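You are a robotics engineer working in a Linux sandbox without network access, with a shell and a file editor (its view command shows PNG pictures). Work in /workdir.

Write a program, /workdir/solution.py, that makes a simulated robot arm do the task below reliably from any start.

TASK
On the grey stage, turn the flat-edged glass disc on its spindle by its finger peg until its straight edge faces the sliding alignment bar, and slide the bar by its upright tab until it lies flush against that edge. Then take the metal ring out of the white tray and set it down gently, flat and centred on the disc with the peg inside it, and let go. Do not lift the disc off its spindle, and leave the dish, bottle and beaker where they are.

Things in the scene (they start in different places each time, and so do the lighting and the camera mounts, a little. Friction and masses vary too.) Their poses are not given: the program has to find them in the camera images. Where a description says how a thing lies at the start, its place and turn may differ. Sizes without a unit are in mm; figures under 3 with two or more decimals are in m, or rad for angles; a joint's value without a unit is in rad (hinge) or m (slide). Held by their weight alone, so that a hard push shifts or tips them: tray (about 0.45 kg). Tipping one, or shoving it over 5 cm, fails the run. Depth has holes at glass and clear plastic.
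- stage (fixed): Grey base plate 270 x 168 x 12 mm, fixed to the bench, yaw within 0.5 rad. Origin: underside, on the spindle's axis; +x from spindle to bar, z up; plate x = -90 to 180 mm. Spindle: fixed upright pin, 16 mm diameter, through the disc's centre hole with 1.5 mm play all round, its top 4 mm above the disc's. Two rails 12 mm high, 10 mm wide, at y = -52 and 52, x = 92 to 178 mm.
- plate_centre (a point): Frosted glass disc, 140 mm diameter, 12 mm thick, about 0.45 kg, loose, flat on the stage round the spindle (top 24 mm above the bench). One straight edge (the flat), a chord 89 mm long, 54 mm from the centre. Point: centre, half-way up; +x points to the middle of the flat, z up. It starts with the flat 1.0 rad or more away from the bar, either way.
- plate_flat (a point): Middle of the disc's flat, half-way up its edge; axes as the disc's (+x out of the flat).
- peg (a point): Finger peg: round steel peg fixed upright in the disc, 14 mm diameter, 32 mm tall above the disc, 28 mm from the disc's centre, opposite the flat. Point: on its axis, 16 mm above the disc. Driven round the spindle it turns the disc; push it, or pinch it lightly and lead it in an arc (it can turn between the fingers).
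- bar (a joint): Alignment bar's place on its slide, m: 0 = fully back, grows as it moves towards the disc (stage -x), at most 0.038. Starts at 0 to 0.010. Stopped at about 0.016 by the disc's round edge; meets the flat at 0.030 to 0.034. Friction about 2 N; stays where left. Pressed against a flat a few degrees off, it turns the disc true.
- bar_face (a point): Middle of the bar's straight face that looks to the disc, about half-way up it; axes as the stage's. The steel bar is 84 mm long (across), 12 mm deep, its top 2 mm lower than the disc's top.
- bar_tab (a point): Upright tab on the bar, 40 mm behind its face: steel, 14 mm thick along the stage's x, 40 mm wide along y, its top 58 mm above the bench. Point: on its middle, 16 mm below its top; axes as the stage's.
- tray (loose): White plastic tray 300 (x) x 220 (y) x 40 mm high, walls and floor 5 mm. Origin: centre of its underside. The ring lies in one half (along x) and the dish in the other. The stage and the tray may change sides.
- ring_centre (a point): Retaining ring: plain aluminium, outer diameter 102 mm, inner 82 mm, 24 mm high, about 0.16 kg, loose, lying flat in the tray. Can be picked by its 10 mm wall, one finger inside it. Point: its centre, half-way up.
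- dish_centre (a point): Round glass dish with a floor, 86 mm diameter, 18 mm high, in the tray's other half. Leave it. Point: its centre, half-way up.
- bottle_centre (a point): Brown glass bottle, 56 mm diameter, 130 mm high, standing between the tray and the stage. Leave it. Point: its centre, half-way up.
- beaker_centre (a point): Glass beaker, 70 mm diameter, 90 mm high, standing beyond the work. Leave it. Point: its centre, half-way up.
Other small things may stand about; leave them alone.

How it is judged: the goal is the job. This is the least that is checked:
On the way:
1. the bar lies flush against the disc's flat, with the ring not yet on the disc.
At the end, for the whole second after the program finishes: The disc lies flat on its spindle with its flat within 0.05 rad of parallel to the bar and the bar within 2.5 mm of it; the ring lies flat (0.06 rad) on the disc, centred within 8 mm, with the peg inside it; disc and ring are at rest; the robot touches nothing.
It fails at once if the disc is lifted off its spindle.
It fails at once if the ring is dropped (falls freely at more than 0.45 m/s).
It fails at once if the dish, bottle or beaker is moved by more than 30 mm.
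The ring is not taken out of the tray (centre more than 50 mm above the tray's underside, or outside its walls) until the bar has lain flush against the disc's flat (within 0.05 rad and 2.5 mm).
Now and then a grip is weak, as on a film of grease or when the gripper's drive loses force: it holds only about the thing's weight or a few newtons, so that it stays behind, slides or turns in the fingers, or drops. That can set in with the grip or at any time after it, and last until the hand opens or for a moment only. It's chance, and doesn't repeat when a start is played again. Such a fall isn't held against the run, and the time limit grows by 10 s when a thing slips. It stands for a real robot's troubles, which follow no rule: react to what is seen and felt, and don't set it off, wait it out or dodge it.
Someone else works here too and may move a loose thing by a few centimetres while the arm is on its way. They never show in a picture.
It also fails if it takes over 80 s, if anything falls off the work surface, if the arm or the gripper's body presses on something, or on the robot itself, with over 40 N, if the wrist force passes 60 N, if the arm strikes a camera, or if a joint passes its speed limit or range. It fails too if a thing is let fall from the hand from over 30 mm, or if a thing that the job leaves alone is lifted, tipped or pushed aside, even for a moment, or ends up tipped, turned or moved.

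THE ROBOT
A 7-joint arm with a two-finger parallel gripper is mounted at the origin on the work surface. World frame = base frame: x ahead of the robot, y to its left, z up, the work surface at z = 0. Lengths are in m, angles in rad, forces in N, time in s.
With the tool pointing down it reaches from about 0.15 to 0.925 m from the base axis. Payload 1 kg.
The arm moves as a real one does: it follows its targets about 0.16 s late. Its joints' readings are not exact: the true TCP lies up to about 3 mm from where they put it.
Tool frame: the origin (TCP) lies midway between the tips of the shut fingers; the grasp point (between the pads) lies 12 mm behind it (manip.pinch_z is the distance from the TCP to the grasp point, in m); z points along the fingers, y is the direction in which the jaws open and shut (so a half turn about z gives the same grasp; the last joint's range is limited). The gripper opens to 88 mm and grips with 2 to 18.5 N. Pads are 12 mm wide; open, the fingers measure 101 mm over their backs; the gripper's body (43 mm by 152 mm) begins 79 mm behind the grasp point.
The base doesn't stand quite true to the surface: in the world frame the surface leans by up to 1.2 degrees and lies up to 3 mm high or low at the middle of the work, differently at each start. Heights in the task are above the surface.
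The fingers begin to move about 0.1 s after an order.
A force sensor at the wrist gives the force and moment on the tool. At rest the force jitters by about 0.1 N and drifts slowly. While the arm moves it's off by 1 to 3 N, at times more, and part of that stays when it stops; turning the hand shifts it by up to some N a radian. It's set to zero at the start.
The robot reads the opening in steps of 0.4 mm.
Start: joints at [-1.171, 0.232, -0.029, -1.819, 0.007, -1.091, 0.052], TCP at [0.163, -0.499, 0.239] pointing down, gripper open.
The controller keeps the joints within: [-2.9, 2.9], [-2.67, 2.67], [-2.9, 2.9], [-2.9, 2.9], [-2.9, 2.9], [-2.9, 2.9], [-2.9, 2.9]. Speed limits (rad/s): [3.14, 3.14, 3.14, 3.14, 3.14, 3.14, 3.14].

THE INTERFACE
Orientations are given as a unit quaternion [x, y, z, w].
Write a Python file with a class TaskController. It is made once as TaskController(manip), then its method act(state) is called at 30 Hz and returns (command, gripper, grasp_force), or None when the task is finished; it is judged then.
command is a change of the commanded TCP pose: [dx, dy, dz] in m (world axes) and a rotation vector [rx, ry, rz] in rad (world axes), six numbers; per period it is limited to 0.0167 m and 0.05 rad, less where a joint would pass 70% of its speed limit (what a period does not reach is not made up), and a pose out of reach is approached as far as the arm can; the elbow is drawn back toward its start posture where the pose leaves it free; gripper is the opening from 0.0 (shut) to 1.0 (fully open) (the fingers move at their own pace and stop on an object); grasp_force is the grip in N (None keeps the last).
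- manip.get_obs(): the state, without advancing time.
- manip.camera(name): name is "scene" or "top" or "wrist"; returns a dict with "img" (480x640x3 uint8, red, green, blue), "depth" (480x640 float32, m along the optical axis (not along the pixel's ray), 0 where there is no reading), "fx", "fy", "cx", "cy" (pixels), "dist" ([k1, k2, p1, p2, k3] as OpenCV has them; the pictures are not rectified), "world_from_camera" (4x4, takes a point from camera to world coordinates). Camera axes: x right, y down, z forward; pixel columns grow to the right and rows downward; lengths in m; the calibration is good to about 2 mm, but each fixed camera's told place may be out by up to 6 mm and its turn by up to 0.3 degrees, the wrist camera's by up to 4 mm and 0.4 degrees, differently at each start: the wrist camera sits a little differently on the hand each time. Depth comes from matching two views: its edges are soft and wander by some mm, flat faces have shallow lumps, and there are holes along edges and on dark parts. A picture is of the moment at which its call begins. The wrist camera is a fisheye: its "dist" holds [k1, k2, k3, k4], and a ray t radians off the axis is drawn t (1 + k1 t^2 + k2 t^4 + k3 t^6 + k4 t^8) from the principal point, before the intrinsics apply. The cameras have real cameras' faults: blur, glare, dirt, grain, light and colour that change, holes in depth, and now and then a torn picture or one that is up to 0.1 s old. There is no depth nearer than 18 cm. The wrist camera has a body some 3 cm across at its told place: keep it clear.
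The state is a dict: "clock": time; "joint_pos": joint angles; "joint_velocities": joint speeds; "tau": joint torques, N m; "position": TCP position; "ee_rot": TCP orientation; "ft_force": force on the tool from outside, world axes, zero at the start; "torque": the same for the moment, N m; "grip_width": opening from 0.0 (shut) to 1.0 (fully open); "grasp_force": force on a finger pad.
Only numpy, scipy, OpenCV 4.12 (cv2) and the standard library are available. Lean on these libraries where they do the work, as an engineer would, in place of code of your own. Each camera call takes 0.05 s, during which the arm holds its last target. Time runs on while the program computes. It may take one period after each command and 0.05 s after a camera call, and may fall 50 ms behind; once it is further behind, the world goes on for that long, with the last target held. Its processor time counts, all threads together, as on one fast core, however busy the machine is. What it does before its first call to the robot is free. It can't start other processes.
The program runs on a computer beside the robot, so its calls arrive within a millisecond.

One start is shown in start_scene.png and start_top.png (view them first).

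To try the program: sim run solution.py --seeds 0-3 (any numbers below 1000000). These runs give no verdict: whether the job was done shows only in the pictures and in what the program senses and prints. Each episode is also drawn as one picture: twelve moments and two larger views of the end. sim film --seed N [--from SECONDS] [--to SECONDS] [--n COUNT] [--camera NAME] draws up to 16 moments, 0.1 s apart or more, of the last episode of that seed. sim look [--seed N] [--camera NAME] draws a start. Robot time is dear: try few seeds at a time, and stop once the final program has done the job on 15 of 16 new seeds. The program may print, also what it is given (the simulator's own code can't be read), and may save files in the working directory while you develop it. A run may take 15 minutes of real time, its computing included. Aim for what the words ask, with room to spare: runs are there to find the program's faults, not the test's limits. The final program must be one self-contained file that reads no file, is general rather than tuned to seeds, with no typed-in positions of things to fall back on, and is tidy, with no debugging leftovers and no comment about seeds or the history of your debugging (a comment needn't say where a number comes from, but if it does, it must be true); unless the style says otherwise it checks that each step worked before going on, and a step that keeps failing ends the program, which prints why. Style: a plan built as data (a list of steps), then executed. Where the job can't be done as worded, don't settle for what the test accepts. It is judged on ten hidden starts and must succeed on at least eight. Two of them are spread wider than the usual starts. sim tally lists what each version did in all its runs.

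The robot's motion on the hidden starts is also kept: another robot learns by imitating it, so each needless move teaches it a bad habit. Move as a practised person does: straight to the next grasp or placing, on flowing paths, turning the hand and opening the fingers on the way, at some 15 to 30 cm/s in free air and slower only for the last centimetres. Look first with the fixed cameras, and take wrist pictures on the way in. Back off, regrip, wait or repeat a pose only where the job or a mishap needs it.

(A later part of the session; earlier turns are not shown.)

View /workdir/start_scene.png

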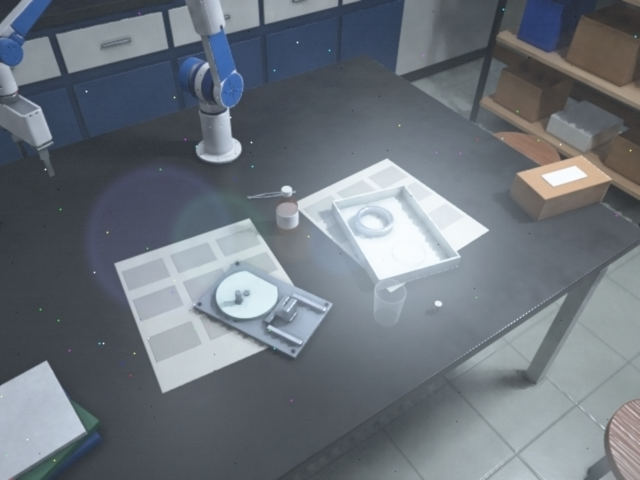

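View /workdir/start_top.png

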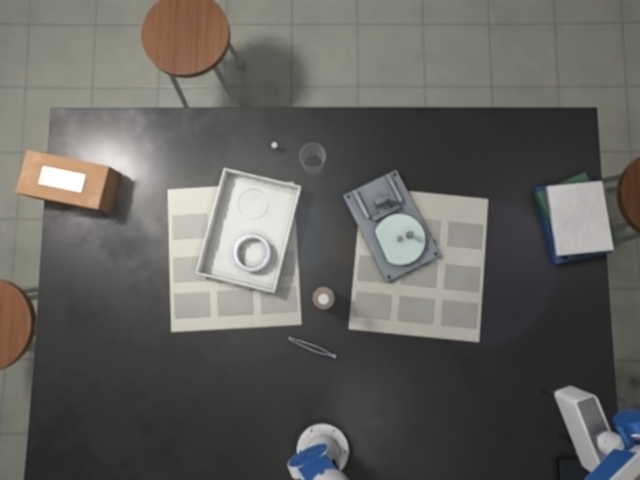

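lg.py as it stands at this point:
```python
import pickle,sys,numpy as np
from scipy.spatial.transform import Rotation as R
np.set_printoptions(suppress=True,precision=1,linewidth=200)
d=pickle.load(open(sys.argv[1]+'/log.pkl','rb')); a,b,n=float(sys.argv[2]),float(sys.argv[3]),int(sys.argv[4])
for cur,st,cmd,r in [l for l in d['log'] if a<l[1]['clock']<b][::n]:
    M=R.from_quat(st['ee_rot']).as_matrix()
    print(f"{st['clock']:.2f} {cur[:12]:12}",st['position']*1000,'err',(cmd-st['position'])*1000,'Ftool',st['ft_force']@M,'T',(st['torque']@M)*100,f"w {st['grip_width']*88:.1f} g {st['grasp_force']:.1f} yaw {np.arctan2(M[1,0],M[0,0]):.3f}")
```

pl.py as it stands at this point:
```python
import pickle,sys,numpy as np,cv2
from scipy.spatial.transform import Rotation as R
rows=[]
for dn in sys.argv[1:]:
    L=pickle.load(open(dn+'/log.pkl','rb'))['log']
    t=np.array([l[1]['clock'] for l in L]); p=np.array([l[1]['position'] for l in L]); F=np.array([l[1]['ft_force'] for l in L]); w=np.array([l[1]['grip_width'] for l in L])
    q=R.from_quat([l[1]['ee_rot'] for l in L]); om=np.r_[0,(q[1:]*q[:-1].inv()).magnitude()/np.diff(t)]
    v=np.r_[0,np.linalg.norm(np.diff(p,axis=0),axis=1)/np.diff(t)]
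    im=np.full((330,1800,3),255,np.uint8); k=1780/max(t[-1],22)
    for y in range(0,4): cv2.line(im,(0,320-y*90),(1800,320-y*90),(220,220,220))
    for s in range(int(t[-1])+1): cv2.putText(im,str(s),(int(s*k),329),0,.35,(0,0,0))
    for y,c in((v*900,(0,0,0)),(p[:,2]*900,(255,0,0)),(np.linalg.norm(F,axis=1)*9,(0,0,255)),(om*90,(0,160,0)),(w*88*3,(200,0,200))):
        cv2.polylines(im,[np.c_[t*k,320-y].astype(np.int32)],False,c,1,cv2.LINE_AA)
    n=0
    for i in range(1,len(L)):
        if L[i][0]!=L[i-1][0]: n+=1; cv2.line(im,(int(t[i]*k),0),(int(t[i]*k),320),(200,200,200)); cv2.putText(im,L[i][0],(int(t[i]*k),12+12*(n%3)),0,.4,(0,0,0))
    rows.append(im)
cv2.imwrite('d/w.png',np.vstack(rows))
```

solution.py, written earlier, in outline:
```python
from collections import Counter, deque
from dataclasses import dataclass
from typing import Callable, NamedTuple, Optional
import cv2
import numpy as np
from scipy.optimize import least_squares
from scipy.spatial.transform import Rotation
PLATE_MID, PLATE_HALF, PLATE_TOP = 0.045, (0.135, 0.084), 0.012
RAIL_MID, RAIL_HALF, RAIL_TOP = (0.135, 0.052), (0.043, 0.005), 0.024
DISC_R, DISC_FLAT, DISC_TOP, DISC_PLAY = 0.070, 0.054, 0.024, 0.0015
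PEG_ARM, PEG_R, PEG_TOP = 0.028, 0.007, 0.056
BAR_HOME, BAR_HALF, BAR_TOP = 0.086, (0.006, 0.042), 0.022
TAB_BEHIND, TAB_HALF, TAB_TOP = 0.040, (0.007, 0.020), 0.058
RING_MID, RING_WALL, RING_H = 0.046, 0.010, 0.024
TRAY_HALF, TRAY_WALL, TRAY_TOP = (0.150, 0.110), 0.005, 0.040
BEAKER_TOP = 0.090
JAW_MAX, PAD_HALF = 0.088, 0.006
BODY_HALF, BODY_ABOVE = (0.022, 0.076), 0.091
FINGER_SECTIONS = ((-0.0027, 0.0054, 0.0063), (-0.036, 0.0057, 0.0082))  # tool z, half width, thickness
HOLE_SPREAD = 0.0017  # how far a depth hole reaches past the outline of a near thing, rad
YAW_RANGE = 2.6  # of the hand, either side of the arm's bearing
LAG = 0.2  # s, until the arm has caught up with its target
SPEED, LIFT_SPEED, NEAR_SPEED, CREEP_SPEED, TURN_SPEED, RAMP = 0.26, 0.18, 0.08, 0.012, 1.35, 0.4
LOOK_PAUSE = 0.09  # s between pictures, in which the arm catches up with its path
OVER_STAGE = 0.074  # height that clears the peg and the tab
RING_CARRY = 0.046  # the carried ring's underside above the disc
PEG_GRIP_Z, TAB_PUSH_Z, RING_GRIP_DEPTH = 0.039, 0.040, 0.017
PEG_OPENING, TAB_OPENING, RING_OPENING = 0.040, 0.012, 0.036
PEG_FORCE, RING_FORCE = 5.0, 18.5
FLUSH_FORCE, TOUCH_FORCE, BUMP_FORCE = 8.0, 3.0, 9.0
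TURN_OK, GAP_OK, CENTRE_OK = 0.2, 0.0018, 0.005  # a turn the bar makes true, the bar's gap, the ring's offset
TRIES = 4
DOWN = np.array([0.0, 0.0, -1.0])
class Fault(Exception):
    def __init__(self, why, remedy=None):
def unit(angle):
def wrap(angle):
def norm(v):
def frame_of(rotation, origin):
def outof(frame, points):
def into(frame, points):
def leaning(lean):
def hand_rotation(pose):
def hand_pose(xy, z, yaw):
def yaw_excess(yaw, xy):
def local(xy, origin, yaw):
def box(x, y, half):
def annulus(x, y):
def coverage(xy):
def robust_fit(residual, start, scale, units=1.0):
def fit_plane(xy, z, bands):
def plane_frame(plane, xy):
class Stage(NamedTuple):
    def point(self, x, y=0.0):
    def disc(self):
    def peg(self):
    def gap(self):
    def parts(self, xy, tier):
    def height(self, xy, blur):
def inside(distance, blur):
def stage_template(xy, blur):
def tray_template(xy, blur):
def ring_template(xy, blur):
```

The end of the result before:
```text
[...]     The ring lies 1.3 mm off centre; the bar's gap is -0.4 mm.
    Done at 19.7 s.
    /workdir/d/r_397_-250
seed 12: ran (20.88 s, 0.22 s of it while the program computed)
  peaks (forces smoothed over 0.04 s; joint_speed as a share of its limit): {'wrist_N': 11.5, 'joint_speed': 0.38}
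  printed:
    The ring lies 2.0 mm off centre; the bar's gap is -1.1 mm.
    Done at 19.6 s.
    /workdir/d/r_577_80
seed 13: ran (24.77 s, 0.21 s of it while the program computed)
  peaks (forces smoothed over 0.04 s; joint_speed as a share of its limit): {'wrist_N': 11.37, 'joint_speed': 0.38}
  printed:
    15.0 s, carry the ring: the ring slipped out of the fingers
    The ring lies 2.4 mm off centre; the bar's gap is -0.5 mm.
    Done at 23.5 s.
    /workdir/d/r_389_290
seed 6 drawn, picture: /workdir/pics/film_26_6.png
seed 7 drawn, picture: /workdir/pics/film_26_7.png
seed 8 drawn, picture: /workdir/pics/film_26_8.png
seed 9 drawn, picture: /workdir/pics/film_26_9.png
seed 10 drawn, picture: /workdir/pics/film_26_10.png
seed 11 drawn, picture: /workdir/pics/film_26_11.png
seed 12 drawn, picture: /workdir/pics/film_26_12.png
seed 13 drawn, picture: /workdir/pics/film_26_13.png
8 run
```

```bash
cd /workdir; python3 lg.py d/r_389_290 14.0 15.4 1; python3 pl.py d/r_389_290 d/r_443_-314 d/r_397_-250 d/r_577_80 d/r_508_-107; sim film --seed 13 --from 14.3 --to 19 --n 12 --camera wrist
```

View /workdir/d/w.png

View /workdir/pics/film_26_13.png

```text
14.03 reach the ri [ 439.5 -194.3   18.4] err [ 0.1  0.4 -4.5] Ftool [1. 1. 0.] T [-0.7  0.8 -2.9] w 36.2 g 0.0 yaw -0.249
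14.06 reach the ri [ 439.5 -194.3   17.3] err [ 0.1  0.4 -3.3] Ftool [ 0.4  0.6 -0.3] T [ 2.2 -0.8 -3.5] w 36.2 g 0.0 yaw -0.249
14.09 reach the ri [ 439.5 -194.3   16.4] err [ 0.1  0.4 -2.5] Ftool [ 0.4  0.7 -0. ] T [ 0.9 -1.1 -2.1] w 36.2 g 0.0 yaw -0.249
14.12 grip the rin [ 439.5 -194.4   15.9] err [ 0.   0.4 -1.9] Ftool [ 0.8  1.  -0.4] T [-0.9  0.7  0.3] w 36.2 g 0.0 yaw -0.249
14.16 grip the rin [ 439.6 -194.4   15.5] err [-0.1  0.5 -1.6] Ftool [1.  0.5 0.1] T [-0.7  0.5 -2.1] w 36.2 g 0.0 yaw -0.249
14.19 grip the rin [ 439.6 -194.4   15.3] err [-0.1  0.5 -1.3] Ftool [0.8 0.4 0.1] T [-0.1  1.  -2.2] w 36.2 g 0.0 yaw -0.249
14.22 grip the rin [ 439.7 -194.5   15.2] err [-0.2  0.5 -1.2] Ftool [0.9 0.8 0. ] T [ 0.3  0.2 -2.6] w 36.2 g 0.0 yaw -0.249
14.26 grip the rin [ 439.7 -194.5   15. ] err [-0.2  0.5 -1.1] Ftool [1.1 0.7 0.1] T [ 0.3 -0.2 -2.5] w 34.0 g 0.0 yaw -0.249
14.29 grip the rin [ 439.8 -194.5   14.9] err [-0.2  0.5 -1. ] Ftool [1.1 0.9 0.2] T [-0.3  1.5 -2.1] w 29.8 g 0.0 yaw -0.249
14.32 grip the rin [ 439.7 -194.5   14.8] err [-0.2  0.5 -0.9] Ftool [0.8 0.7 0.3] T [-1.  -0.9 -3.3] w 24.5 g 0.0 yaw -0.249
14.36 grip the rin [ 439.7 -194.5   14.7] err [-0.2  0.5 -0.8] Ftool [1.3 0.7 0.1] T [-1.1  1.3 -2.1] w 18.8 g 0.0 yaw -0.249
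14.39 grip the rin [ 439.7 -194.5   14.6] err [-0.2  0.5 -0.7] Ftool [1.  0.6 0.2] T [ 0.6  1.2 -1.4] w 12.8 g 0.0 yaw -0.249
14.43 grip the rin [ 439.5 -194.5   14.6] err [-0.   0.5 -0.6] Ftool [ 0.2  0.8 -1.9] T [  0.8 -12.9  -7.5] w 9.6 g 19.0 yaw -0.249
14.46 grip the rin [ 439.7 -194.6   14.6] err [-0.2  0.6 -0.6] Ftool [ 1.2  0.7 -3.6] T [ 2.7 -0.5 -0.8] w 9.2 g 19.2 yaw -0.249
14.49 grip the rin [ 439.7 -194.6   14.5] err [-0.2  0.6 -0.6] Ftool [ 0.1 -0.2 -5.7] T [ 10.5 -17.4  -0. ] w 9.2 g 19.2 yaw -0.250
14.53 carry the ri [ 439.7 -194.6   14.5] err [-0.2  0.6 -0.6] Ftool [-0.5 -0.2 -5. ] T [ 10.2 -27.3   0.4] w 9.2 g 19.2 yaw -0.250
14.56 carry the ri [ 439.7 -194.6   14.5] err [-0.2  0.7 -0.6] Ftool [-0.2 -0.1 -4.9] T [  8.8 -23.5   0.3] w 9.2 g 19.2 yaw -0.250
14.59 carry the ri [ 439.7 -194.6   14.5] err [-0.2  0.6 -0.3] Ftool [-0.1  0.  -4.7] T [  7.7 -21.1   0.4] w 9.2 g 19.2 yaw -0.250
14.62 carry the ri [ 439.5 -194.5   14.4] err [0.  0.5 0.5] Ftool [0.5 0.4 0.1] T [  4.  -11.2  -9.6] w 9.2 g 14.1 yaw -0.249
14.66 carry the ri [ 439.7 -194.5   14.2] err [-0.1  0.5  1.8] Ftool [ 1.9  1.  -0.2] T [-6.  17.   6.3] w 9.2 g 11.6 yaw -0.250
14.69 carry the ri [ 439.7 -194.5   14.2] err [-0.1  0.5  3.7] Ftool [ 0.9  0.6 -0.3] T [ 1.   0.9 -5.7] w 8.9 g 10.9 yaw -0.250
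14.72 carry the ri [ 439.5 -194.4   14.2] err [0.1 0.4 6.3] Ftool [0.8 0.7 0.8] T [ 0.9 -3.  -4.2] w 8.9 g 10.9 yaw -0.249
14.76 carry the ri [ 439.2 -194.2   14.5] err [0.4 0.2 9.5] Ftool [1.  0.6 1. ] T [-0.6 -0.1 -1.1] w 8.9 g 10.9 yaw -0.249
14.79 carry the ri [ 439.  -194.1   15.2] err [ 0.6  0.1 13. ] Ftool [0.9 0.9 1.1] T [-2.5  0.9 -0.5] w 8.9 g 10.8 yaw -0.249
14.82 carry the ri [ 438.8 -194.    16.4] err [ 0.9  0.  16.6] Ftool [0.7 0.7 1.1] T [-1.5  7.1 -0.9] w 8.9 g 10.9 yaw -0.249
14.86 carry the ri [ 438.4 -193.9   18.1] err [ 1.4 -0.2 20.2] Ftool [0.8 0.8 1.6] T [-1.1  4.4 -1. ] w 8.9 g 10.9 yaw -0.249
14.89 carry the ri [ 437.9 -193.7   20.5] err [ 1.9 -0.4 23.6] Ftool [0.5 0.8 2. ] T [-1.7  1.4 -0.7] w 8.9 g 10.8 yaw -0.249
14.93 carry the ri [ 437.7 -193.6   23.5] err [ 2.2 -0.5 26.4] Ftool [1.4 1.3 0.6] T [-0.5  2.7 -1.8] w 8.9 g 10.9 yaw -0.249
14.96 carry the ri [ 437.8 -193.6   27.4] err [ 2.1 -0.6 28.4] Ftool [1.6 0.3 1.4] T [ 3.5  0.  -1.5] w 8.9 g 10.8 yaw -0.250
14.99 carry the ri [ 438.1 -193.7   31.8] err [ 1.9 -0.5 29.5] Ftool [1.  0.9 1.1] T [-2.5 -0.6 -3.8] w 6.7 g 0.0 yaw -0.249
15.03 carry the ri [ 438.7 -193.7   36.9] err [ 1.3 -0.6 29.6] Ftool [1.5 0.8 0.4] T [-0.3  1.1 -1.6] w 3.2 g 0.0 yaw -0.249
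15.06 find the rin [ 439.3 -193.8   42.2] err [ 0.7 -0.5 24.2] Ftool [1.2 2.2 0.2] T [-0.9  1.8 -1.5] w 1.8 g 0.0 yaw -0.249
15.09 find the rin [ 439.7 -193.9   47.7] err [ 0.3 -0.3 18.8] Ftool [0.  1.5 0.2] T [ 1.2  0.4 -2.9] w 0.7 g 0.0 yaw -0.249
15.12 find the rin [ 440.1 -194.1   52.9] err [-0.1 -0.1 13.8] Ftool [1.1 0.8 0. ] T [-0.7 -0.4 -2.6] w 0.4 g 0.0 yaw -0.249
15.16 find the rin [ 440.6 -194.3   57.4] err [-0.6  0.1 10. ] Ftool [ 0.5  0.4 -1. ] T [-0.8 -0.7 -3. ] w 0.4 g 0.0 yaw -0.249
15.19 find the rin [ 440.9 -194.6   60.9] err [-0.8  0.3  7.9] Ftool [0.4 1.5 0. ] T [ 1.6  2.4 -2.1] w 2.5 g 0.0 yaw -0.249
15.22 find the rin [ 440.9 -194.7   63.3] err [-0.9  0.4  7.4] Ftool [ 0.7  0.8 -0.5] T [ 1.2 -0.3  0.9] w 6.7 g 0.0 yaw -0.249
15.26 find the rin [ 440.7 -194.7   65. ] err [-0.7  0.4  8.5] Ftool [ 0.9  0.8 -0.2] T [-2.   2.5 -1.4] w 12.1 g 0.0 yaw -0.249
15.29 find the rin [ 440.4 -194.7   66.4] err [-0.3  0.4 10.8] Ftool [ 1.3  0.7 -0.1] T [ 0.3  0.3 -2.3] w 17.7 g 0.0 yaw -0.249
15.32 find the rin [ 440.  -194.6   67.6] err [ 0.1  0.3 13.8] Ftool [ 0.9  1.1 -0.2] T [-1.2 -0.5 -2.9] w 23.8 g 0.0 yaw -0.249
15.36 find the rin [ 439.7 -194.6   69.2] err [ 0.5  0.2 17. ] Ftool [ 0.5  0.4 -0.5] T [ 0.2 -0.7 -1.6] w 29.4 g 0.0 yaw -0.250
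15.39 find the rin [ 439.4 -194.5   71.2] err [ 0.8  0.2 20.2] Ftool [ 0.8  0.  -0.1] T [-0.2  1.5 -1.3] w 32.6 g 0.0 yaw -0.250
picture: /workdir/pics/part_0_13.png
```

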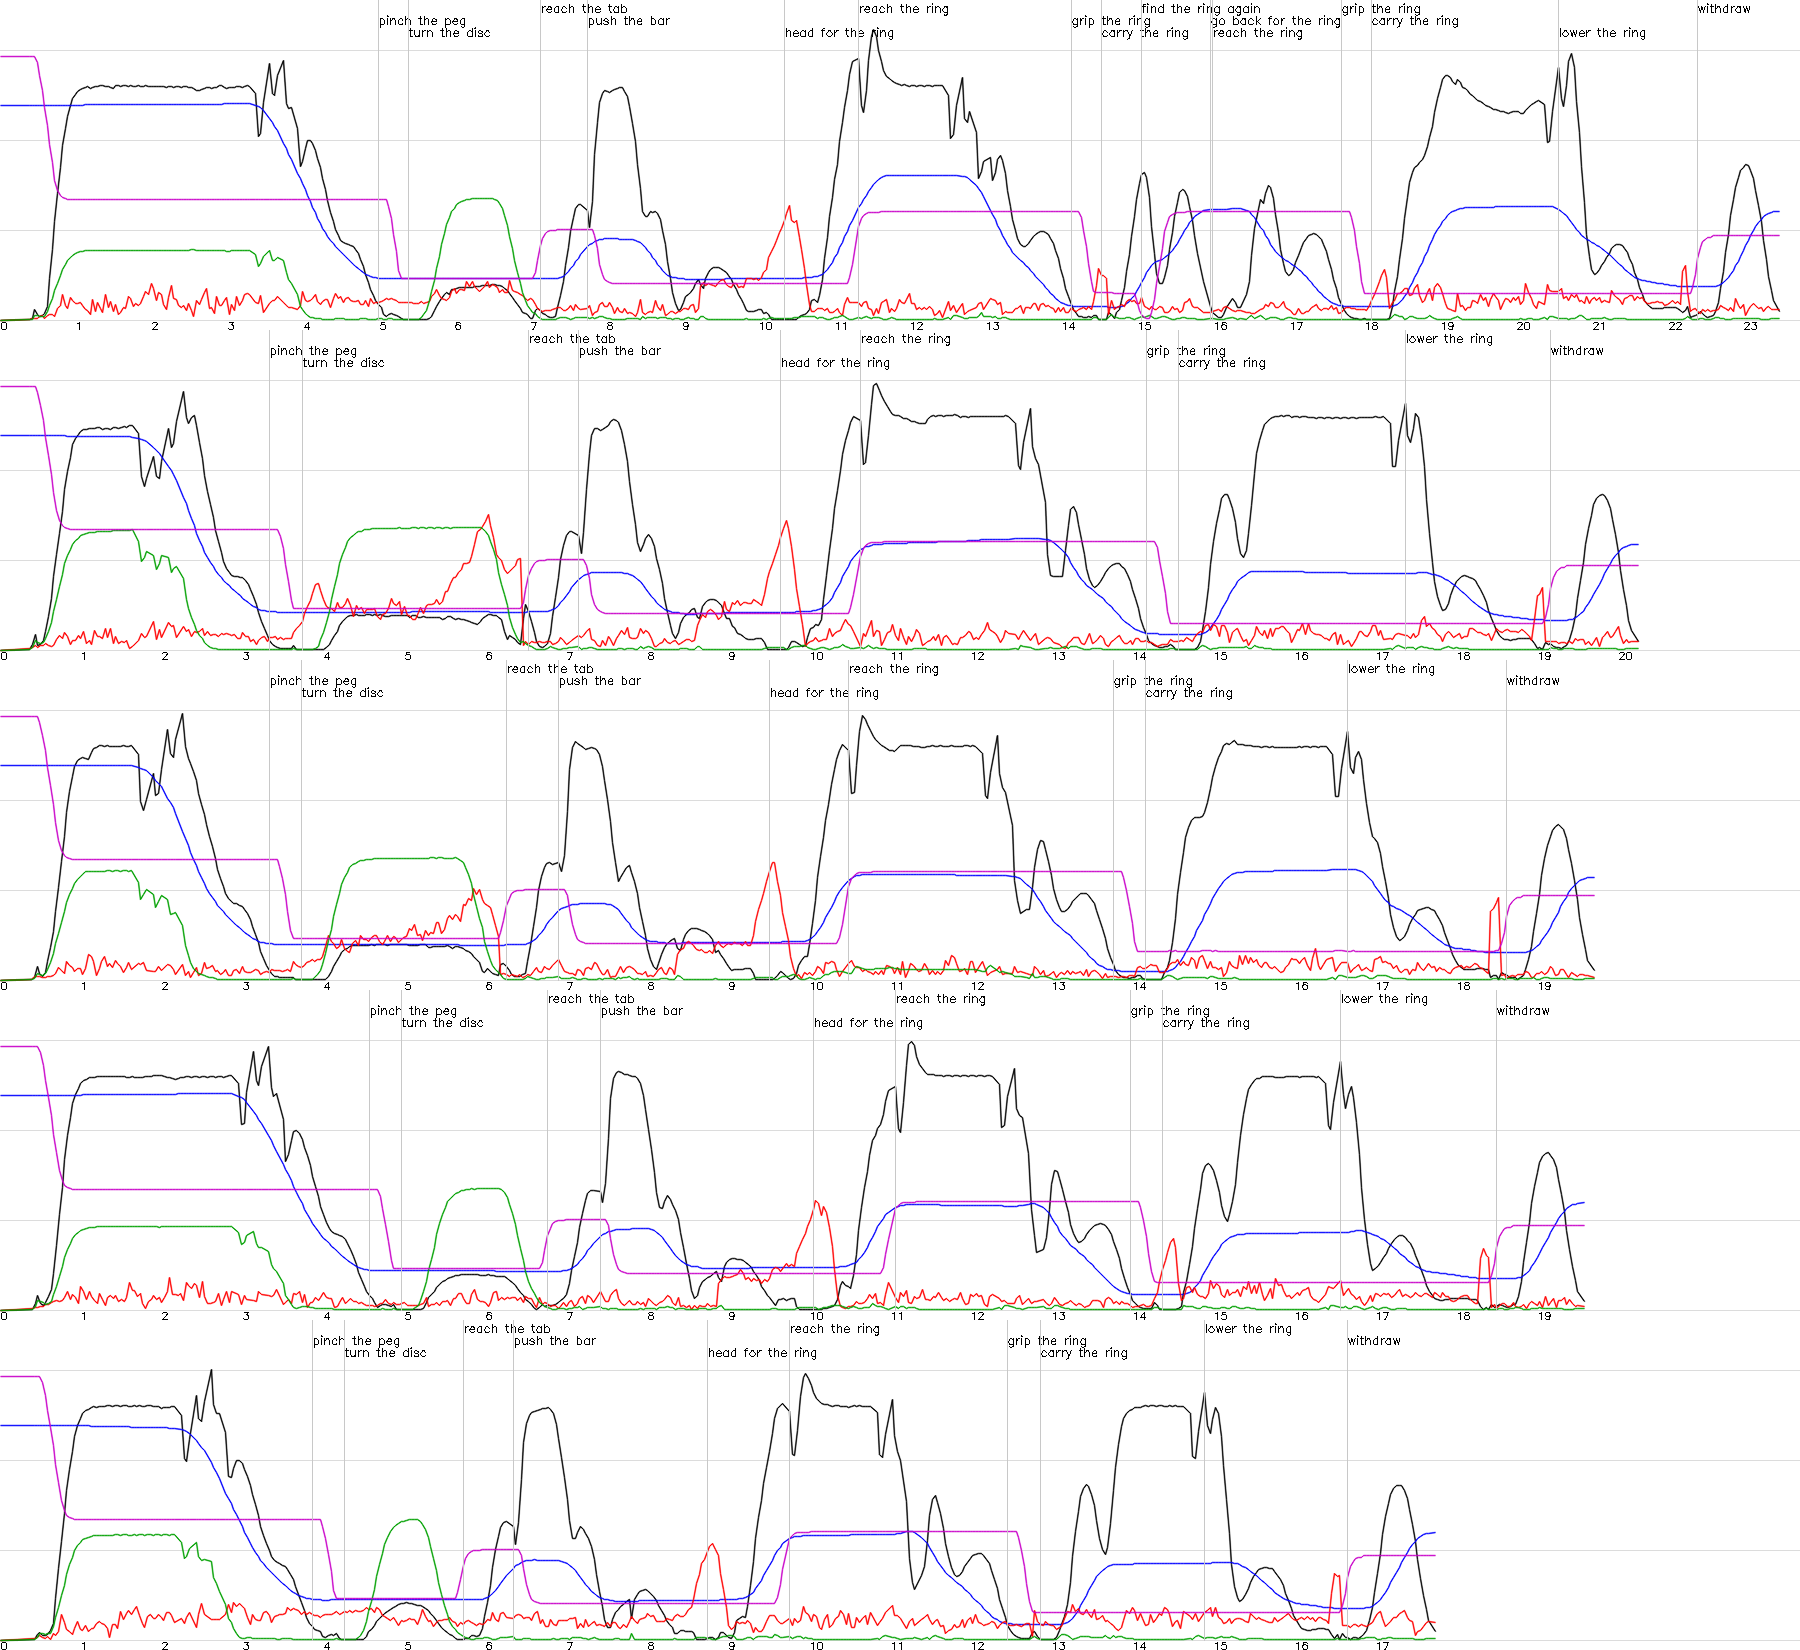

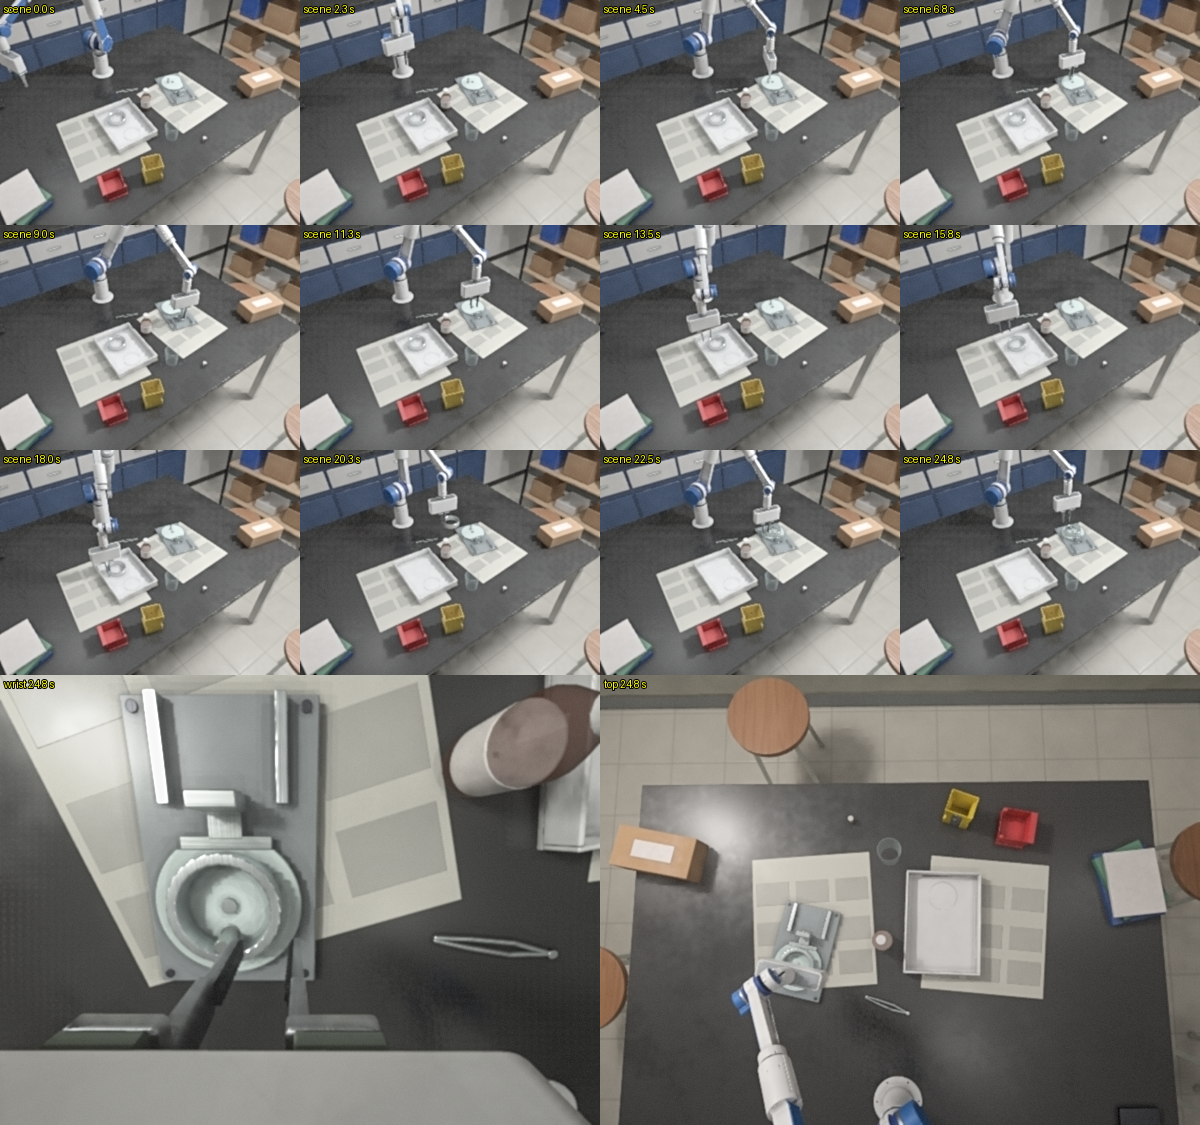

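```bash
cd /workdir; python3 lg.py d/r_443_-314 3.2 6.7 4; python3 lg.py d/r_397_-250 3.2 6.4 5; cat > rp.py <<'E'
from solution import *
import pickle,glob,sys
np.set_printoptions(suppress=True,linewidth=200,precision=1)
for dn in sys.argv[1:]:
    P=[pickle.load(open(f,'rb')) for f in sorted(glob.glob(dn+'/p*'))]; D=pickle.load(open(dn+'/log.pkl','rb')); B=D['bench']
    c=TaskController(None); c.bench=B; print(dn)
    for i,(n,cur,st,sh,ms) in enumerate(P):
        if n not in c.lenses: c.lenses[n]=Lens(sh,n=='wrist')
        pose=sh['world_from_camera'].copy()
        if n=='wrist': pose[:3,3]+=Rotation.from_quat(st['ee_rot']).apply(ms)
        v=View(c.lenses[n],sh['depth'],np.linalg.inv(B)@pose)
        if i==1: c.read_layout(v); print('top',np.array(c.stage)*1000,c.ring.top*1000)
        elif cur in('reach the peg','reach the tab'):
            s=fit_stage(v,c.stage if cur=='reach the peg' else c.stage._replace(turn=0),.002); print(cur,round(st['clock'],2),s and np.array(s)*1000,ms*1000,st['position']*1000)
        elif cur=='reach the ring':
            r=find_ring(v,c.ring.top,.1); print(cur,round(st['clock'],2),r and r.top*1000,st['position'][2].round(3))
E
python3 rp.py d/r_443_-314 d/r_397_-250; python3 rp.py d/r_389_290 d/r_577_80 d/r_508_-107 d/r_438_196 d/r_475_-134 d/r_431_140 | grep -v 'the peg'
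```

```text
3.23 reach the pe [ 474.1 -315.6   44.2] err [-0.1  0.5 -3.2] Ftool [-1.3  0.2  0.3] T [-0.  -0.6  2.1] w 40.1 g 0.0 yaw 3.106
3.37 pinch the pe [ 474.1 -315.7   42.4] err [-0.2  0.6 -1.4] Ftool [-1.3  0.5  0.1] T [ 1.2 -0.5  2.8] w 40.1 g 0.0 yaw 3.106
3.50 pinch the pe [ 474.2 -315.7   42.1] err [-0.2  0.6 -1. ] Ftool [-1.   0.6 -0.3] T [0.9 0.7 1.8] w 33.7 g 0.0 yaw 3.106
3.63 pinch the pe [ 474.2 -315.5   41.9] err [-0.2  0.4 -0.8] Ftool [-1.5  0.9 -1. ] T [-6.9  1.5  2.1] w 13.8 g 5.0 yaw 3.106
3.77 turn the dis [ 474.2 -315.5   41.8] err [-0.2  0.4 -0.8] Ftool [-0.3  1.7 -3.7] T [-21.8  20.8   3.3] w 13.8 g 5.0 yaw 3.106
3.90 turn the dis [ 474.2 -315.5   41.8] err [-0.2  1.3 -0.7] Ftool [ 0.5  2.5 -6.8] T [-34.8  34.2   3.7] w 13.8 g 5.0 yaw 3.106
4.03 turn the dis [ 474.3 -315.4   41.8] err [-0.5  4.4 -0.7] Ftool [-0.6  1.3 -4.6] T [-13.4  13.5   7.4] w 13.8 g 5.0 yaw 3.128
4.17 turn the dis [ 474.7 -313.7   41.8] err [-1.8  7.5 -0.7] Ftool [-1.2  1.  -5. ] T [-4.6  1.1 10.1] w 13.8 g 5.0 yaw -3.071
4.30 turn the dis [ 474.2 -309.4   41.9] err [-3.2  7.9 -0.6] Ftool [-0.5  1.5 -5.5] T [-7.1  0.9  9.3] w 13.8 g 5.0 yaw -2.925
4.43 turn the dis [ 472.7 -304.5   41.9] err [-4.4  7.3 -0.6] Ftool [-1.  -0.4 -4.4] T [-4.6  0.9  8.1] w 13.8 g 5.0 yaw -2.754
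4.57 turn the dis [ 470.4 -299.9   42. ] err [-5.7  6.5 -0.5] Ftool [-0.6 -0.3 -4.4] T [-6.7 -8.4  9.8] w 13.8 g 5.0 yaw -2.576
4.70 turn the dis [ 467.3 -295.7   42. ] err [-6.6  5.4 -0.5] Ftool [-0.4  0.1 -3.4] T [-4.9 -9.   6.7] w 13.8 g 5.0 yaw -2.396
4.83 turn the dis [ 463.8 -292.2   42.1] err [-7.7  4.1 -0.5] Ftool [-2.3 -0.5 -5.2] T [ -2.7 -17.6   8.5] w 13.8 g 5.0 yaw -2.216
4.97 turn the dis [ 459.5 -289.3   42.2] err [-8.4  2.6 -0.5] Ftool [-2.  -0.1 -3.4] T [ -0.3 -18.8   8.3] w 13.8 g 5.0 yaw -2.036
5.10 turn the dis [ 455.  -287.2   42.2] err [-9.   1.  -0.4] Ftool [-1.6 -0.4 -3. ] T [  5.5 -33.    7. ] w 13.8 g 5.0 yaw -1.855
5.23 turn the dis [ 450.3 -285.8   42.3] err [-9.4 -0.9 -0.4] Ftool [-2.1 -0.5 -3.4] T [ 15.3 -41.1   6.2] w 13.8 g 5.0 yaw -1.674
5.37 turn the dis [ 445.5 -285.2   42.4] err [-9.6 -2.9 -0.4] Ftool [-3.5 -2.2 -3.2] T [ 26.7 -52.9   5.6] w 13.8 g 5.0 yaw -1.493
5.50 turn the dis [ 440.8 -285.5   42.4] err [-9.5 -4.9 -0.4] Ftool [-3.9 -3.2 -4. ] T [ 41.8 -65.    3.5] w 13.8 g 5.0 yaw -1.312
5.63 turn the dis [ 436.2 -286.5   42.4] err [-8.9 -7.  -0.4] Ftool [-4.8 -3.8 -5.3] T [ 62.3 -79.3  -1.7] w 13.8 g 5.0 yaw -1.131
5.77 turn the dis [ 432.  -288.2   42.4] err [-8.3 -9.  -0.4] Ftool [-5.6 -4.7 -6.3] T [ 87.4 -94.1  -1.9] w 13.8 g 5.0 yaw -0.950
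5.90 turn the dis [ 428.6 -290.4   42.4] err [ -7.6 -11.1  -0.4] Ftool [-7.  -6.9 -8.8] T [ 128.4 -112.1   -2.5] w 13.8 g 5.0 yaw -0.769
6.03 turn the dis [ 425.1 -293.5   42.2] err [ -5.5 -11.3  -0.2] Ftool [ -6.8  -8.5 -10.3] T [ 143.2 -116.    -7.1] w 13.8 g 5.0 yaw -0.592
6.17 turn the dis [ 421.6 -297.3   42.1] err [-2.4 -8.7 -0.1] Ftool [-5.3 -5.7 -6.7] T [ 133.2 -101.3   -8.2] w 13.8 g 5.0 yaw -0.452
6.30 turn the dis [ 420.  -299.5   42.1] err [-0.8 -6.5 -0.1] Ftool [-3.5 -4.9 -6.3] T [108.4 -68.   -7.8] w 13.8 g 5.0 yaw -0.379
6.43 turn the dis [ 419.1 -300.4   42.1] err [ 0.1 -5.5 -0.1] Ftool [-4.  -5.4 -7.7] T [116.1 -75.4  -7.4] w 13.8 g 5.0 yaw -0.357
6.57 reach the ta [ 418.6 -305.7   42.4] err [ 0.6 -0.2 -0.3] Ftool [0.2 0.9 0.2] T [-1.1 -1.3 -3.3] w 27.3 g 0.0 yaw -0.357
3.23 reach the pe [ 426.5 -240.6   42. ] err [ 0.   0.3 -2.9] Ftool [0.4 0.6 0.1] T [ 0.3 -2.1  2.3] w 40.1 g 0.0 yaw -2.923
3.39 pinch the pe [ 426.7 -240.7   40. ] err [-0.1  0.4 -0.9] Ftool [ 0.4  0.9 -0.1] T [-0.4 -1.3  1. ] w 40.1 g 0.0 yaw -2.923
3.56 pinch the pe [ 426.4 -240.6   39.6] err [ 0.1  0.3 -0.5] Ftool [ 0.4  1.1 -0.1] T [0.2 0.6 1.4] w 22.7 g 0.0 yaw -2.923
3.73 turn the dis [ 426.4 -240.6   39.6] err [ 0.2  0.4 -0.4] Ftool [-0.1  0.5 -1.3] T [ 9. -8.  1.] w 13.8 g 5.0 yaw -2.923
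3.89 turn the dis [ 426.4 -240.6   39.6] err [-0.   1.2 -0.4] Ftool [ 0.2  0.9 -1.8] T [0.1 0.6 1.2] w 13.8 g 5.0 yaw -2.922
4.06 turn the dis [ 426.5 -240.5   39.5] err [-1.5  5.2 -0.4] Ftool [ 0.8  1.3 -4.7] T [-9.2  5.5  5.1] w 13.8 g 5.0 yaw -2.887
4.22 turn the dis [ 426.  -237.2   39.5] err [-4.2  7.4 -0.5] Ftool [ 0.3  1.3 -4.3] T [1.1 1.6 5.8] w 13.8 g 5.0 yaw -2.749
4.39 turn the dis [ 423.2 -231.8   39.5] err [-5.7  6.8 -0.5] Ftool [-1.1  0.9 -4.2] T [1.2 1.5 5.3] w 13.8 g 5.0 yaw -2.543
4.56 turn the dis [ 419.  -227.    39.4] err [-6.9  5.6 -0.5] Ftool [ 1.1  1.2 -4. ] T [2.  1.8 6.2] w 13.8 g 5.0 yaw -2.322
4.72 turn the dis [ 413.7 -223.2   39.3] err [-7.6  4.1 -0.4] Ftool [ 0.4  1.9 -3.5] T [-2.4  0.7  4.7] w 13.8 g 5.0 yaw -2.097
4.89 turn the dis [ 407.8 -220.6   39.2] err [-8.1  2.3 -0.4] Ftool [-0.1  1.  -4.6] T [-3.9 -3.   6.2] w 13.8 g 5.0 yaw -1.872
5.06 turn the dis [ 401.4 -219.4   39.1] err [-8.1  0.5 -0.3] Ftool [ 0.6  1.8 -5.4] T [ -3.1 -10.7   6.4] w 13.8 g 5.0 yaw -1.647
5.22 turn the dis [ 395.  -219.6   39.1] err [-7.8 -1.4 -0.2] Ftool [-1.8  0.1 -4. ] T [ -2.7 -14.2   4.6] w 13.8 g 5.0 yaw -1.422
5.39 turn the dis [ 388.9 -221.    39. ] err [-7.2 -3.4 -0.2] Ftool [-2.6 -0.6 -5.8] T [  9.4 -33.6   3.6] w 13.8 g 5.0 yaw -1.196
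5.56 turn the dis [ 383.3 -223.7   38.9] err [-6.1 -5.2 -0.1] Ftool [-2.8 -2.1 -6.2] T [ 24.5 -47.7   4. ] w 13.8 g 5.0 yaw -0.971
5.72 turn the dis [ 378.5 -227.3   38.9] err [-4.1 -5.9 -0. ] Ftool [-2.9 -0.9 -7.8] T [ 42.3 -68.    2.3] w 13.8 g 5.0 yaw -0.747
5.89 turn the dis [ 375.3 -230.8   38.8] err [-1.6 -3.7  0.1] Ftool [-3.1 -3.5 -8.2] T [ 60.5 -70.8  -0.5] w 13.8 g 5.0 yaw -0.572
6.06 turn the dis [ 374.2 -232.4   38.8] err [-0.5 -2.2  0.1] Ftool [-1.8 -3.1 -7.3] T [ 51.1 -38.8  -0.9] w 13.8 g 5.0 yaw -0.498
6.22 turn the dis [ 373.4 -233.9   38.8] err [ 0.3 -0.7  0. ] Ftool [ 0.6 -0.3  0.2] T [-2.4 -0.4  1.5] w 19.9 g 0.0 yaw -0.484
6.39 reach the ta [ 373.2 -235.    39.1] err [0.5 0.5 2.4] Ftool [ 0.2 -0.2 -0.1] T [-1.4  0.6  0. ] w 29.8 g 0.0 yaw -0.484
d/r_443_-314
top [  441.2  -312.   -334.7 -2843.8     8.1    -0.7    -0.3     0.2] [542. 246.  29.]
reach the peg 1.63 [  445.8  -313.9  -359.4 -2824.6     7.5    -0.2     0.2     1.1] [ 1.2  2.2 -2.1] [ 358.3 -383.8  236.5]
reach the peg 1.82 [  445.7  -314.1  -358.5 -2809.      7.9     0.1     0.3     0.8] [ 1.2  2.  -2.1] [ 391.2 -363.9  231.2]
reach the peg 2.0 [  445.3  -314.1  -356.6 -2820.9     7.8     0.1     0.4     0.7] [ 1.2  2.2 -2.2] [ 420.7 -346.6  215.4]
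reach the peg 2.18 [  445.   -313.9  -356.4 -2822.7     7.7    -0.1     0.4     0.6] [ 1.2  2.2 -2.2] [ 451.9 -330.6  188.8]
reach the tab 7.07 [ 443.3 -313.9 -359.9 6105.8    8.2    0.1   -0.4    0.8] [ 1.2  2.2 -2.2] [ 421.6 -307.6   69.2]
reach the ring 12.47 [540.7 247.2  27.7] 0.123
reach the ring 12.65 [540.5 247.2  27.4] 0.124
reach the ring 12.83 [540.  247.1  27.1] 0.124
reach the ring 13.02 [540.  247.4  26.9] 0.12
d/r_397_-250
top [  392.2  -246.8  -466.  -2485.4     1.7    -0.8    -0.      0.1] [518. 240.  29.]
reach the peg 1.62 [  399.3  -246.6  -484.4 -2437.      2.2     0.3     0.2    -1.7] [ 1.6 -1.7 -1.6] [ 322.9 -337.4  237.8]
reach the peg 1.81 [  399.3  -246.5  -483.7 -2446.2     2.9     0.2     0.2    -0.7] [ 1.9 -1.5 -2.7] [ 351.1 -309.2  232.5]
reach the peg 1.99 [  399.   -246.3  -483.5 -2428.5     2.1     0.4    -0.     -0.8] [ 2.  -1.5 -2.7] [ 377.3 -283.7  214.7]
reach the peg 2.17 [  399.2  -246.5  -483.3 -2439.7     2.9     0.1    -0.1    -1.1] [ 2.  -1.5 -2.7] [ 406.7 -258.8  185.1]
reach the tab 6.83 [ 397.2 -249.6 -483.7 -128.8    3.6    0.2   -0.1   -1.1] [ 2.  -1.5 -2.7] [ 377.  -236.8   69.6]
reach the ring 12.06 [528.4 236.4  28.5] 0.116
reach the ring 12.24 [527.6 236.3  28.6] 0.116
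reach the ring 12.43 [527.6 236.6  28.6] 0.116
reach the ring 12.61 [527.4 236.8  28.6] 0.112
d/r_389_290
top [ 391.4  292.7 -236.1 1349.     5.    -0.1    0.4   -0.3] [ 452. -144.   29.]
reach the tab 7.66 [ 388.8  290.  -248.6   35.1    4.    -0.3    1.     0.7] [-1.1 -2.4  0.5] [365.1 297.5  72.9]
reach the ring 12.43 [ 450.  -148.8   28.6] 0.161
reach the ring 12.61 [ 450.5 -149.3   28.6] 0.16
reach the ring 12.79 [ 450.8 -149.3   28.6] 0.156
reach the ring 12.97 [ 451.1 -149.6   28.5] 0.137
reach the ring 15.99 [ 454.4 -150.8   28.6] 0.122
reach the ring 16.18 [ 454.2 -150.9   28.6] 0.123
reach the ring 16.36 [ 454.1 -151.    28.6] 0.123
reach the ring 16.54 [ 454.2 -151.    28.6] 0.114
d/r_577_80
top [ 575.2   83.1 -305.7 1492.1    4.5   -1.     0.4   -0.2] [ 374. -270.   29.]
reach the tab 7.33 [ 576.5   80.4 -338.8   26.1   -0.    -0.2    0.9    5.1] [-2.2  0.1  0.6] [551.9  89.4  73.9]
reach the ring 12.27 [ 375.5 -274.1   34.5] 0.116
reach the ring 12.45 [ 375.8 -274.5   34.8] 0.115
reach the ring 12.63 [ 376.  -275.1   35.1] 0.116
reach the ring 12.82 [ 376.2 -275.5   35.2] 0.117
d/r_508_-107
top [ 507.1 -108.5 -115.3 1080.2    9.6    0.9   -0.4   -0.1] [554. 264.  29.]
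reach the tab 6.26 [ 508.1 -106.9 -131.3    0.     9.6   -0.2    2.3    4.7] [-1.  -1.6  2.1] [ 483.1 -101.7   71.5]
reach the ring 10.76 [556.9 262.7  35.1] 0.117
reach the ring 10.94 [556.6 263.2  34.8] 0.117
reach the ring 11.12 [556.4 263.3  34.5] 0.119
reach the ring 11.31 [556.  263.3  34.4] 0.119
d/r_438_196
top [ 434.3  194.2 -266.4 2161.1    3.7   -0.1   -0.1    0.2] [ 518. -258.   29.]
reach the tab 7.93 [ 437.7  196.5 -281.9   17.1    5.8    0.1    1.     3.6] [-0.9  0.7 -0.7] [414.5 203.   75.8]
reach the ring 12.73 [ 520.6 -254.9   31.4] 0.115
reach the ring 12.92 [ 520.6 -255.1   31.5] 0.115
reach the ring 13.1 [ 520.9 -255.1   31.5] 0.115
reach the ring 13.28 [ 520.9 -255.5   31.5] 0.113
d/r_475_-134
top [ 474.1 -136.6  302.1 1679.3    3.9    0.1   -0.5   -0.6] [380. 294.  29.]
reach the tab 7.29 [ 475.  -134.2  278.7   58.7   -0.     0.2    0.1   -1.8] [-0.2  0.9 -0.3] [ 451.1 -141.5   70. ]
reach the ring 11.96 [379.4 297.7  26.2] 0.122
reach the ring 12.14 [378.8 297.7  26.3] 0.122
reach the ring 12.32 [378.  297.4  26.5] 0.122
reach the ring 12.51 [377.8 297.2  26.5] 0.118
d/r_431_140
top [ 434.8  143.   284.9 1080.1    8.1   -0.     0.6   -0.1] [ 512. -276.   29.]
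reach the tab 6.9 [430.5 139.7 266.2   5.    8.1  -0.2   2.5   6.4] [-1.1 -1.9 -0.5] [405.8 136.6  71.1]
reach the ring 11.4 [ 506.7 -277.9   33.9] 0.115
reach the ring 11.58 [ 507.2 -278.3   34.1] 0.115
reach the ring 11.77 [ 507.3 -278.9   34.2] 0.117
reach the ring 11.95 [ 507.5 -278.8   34.3] 0.117
```

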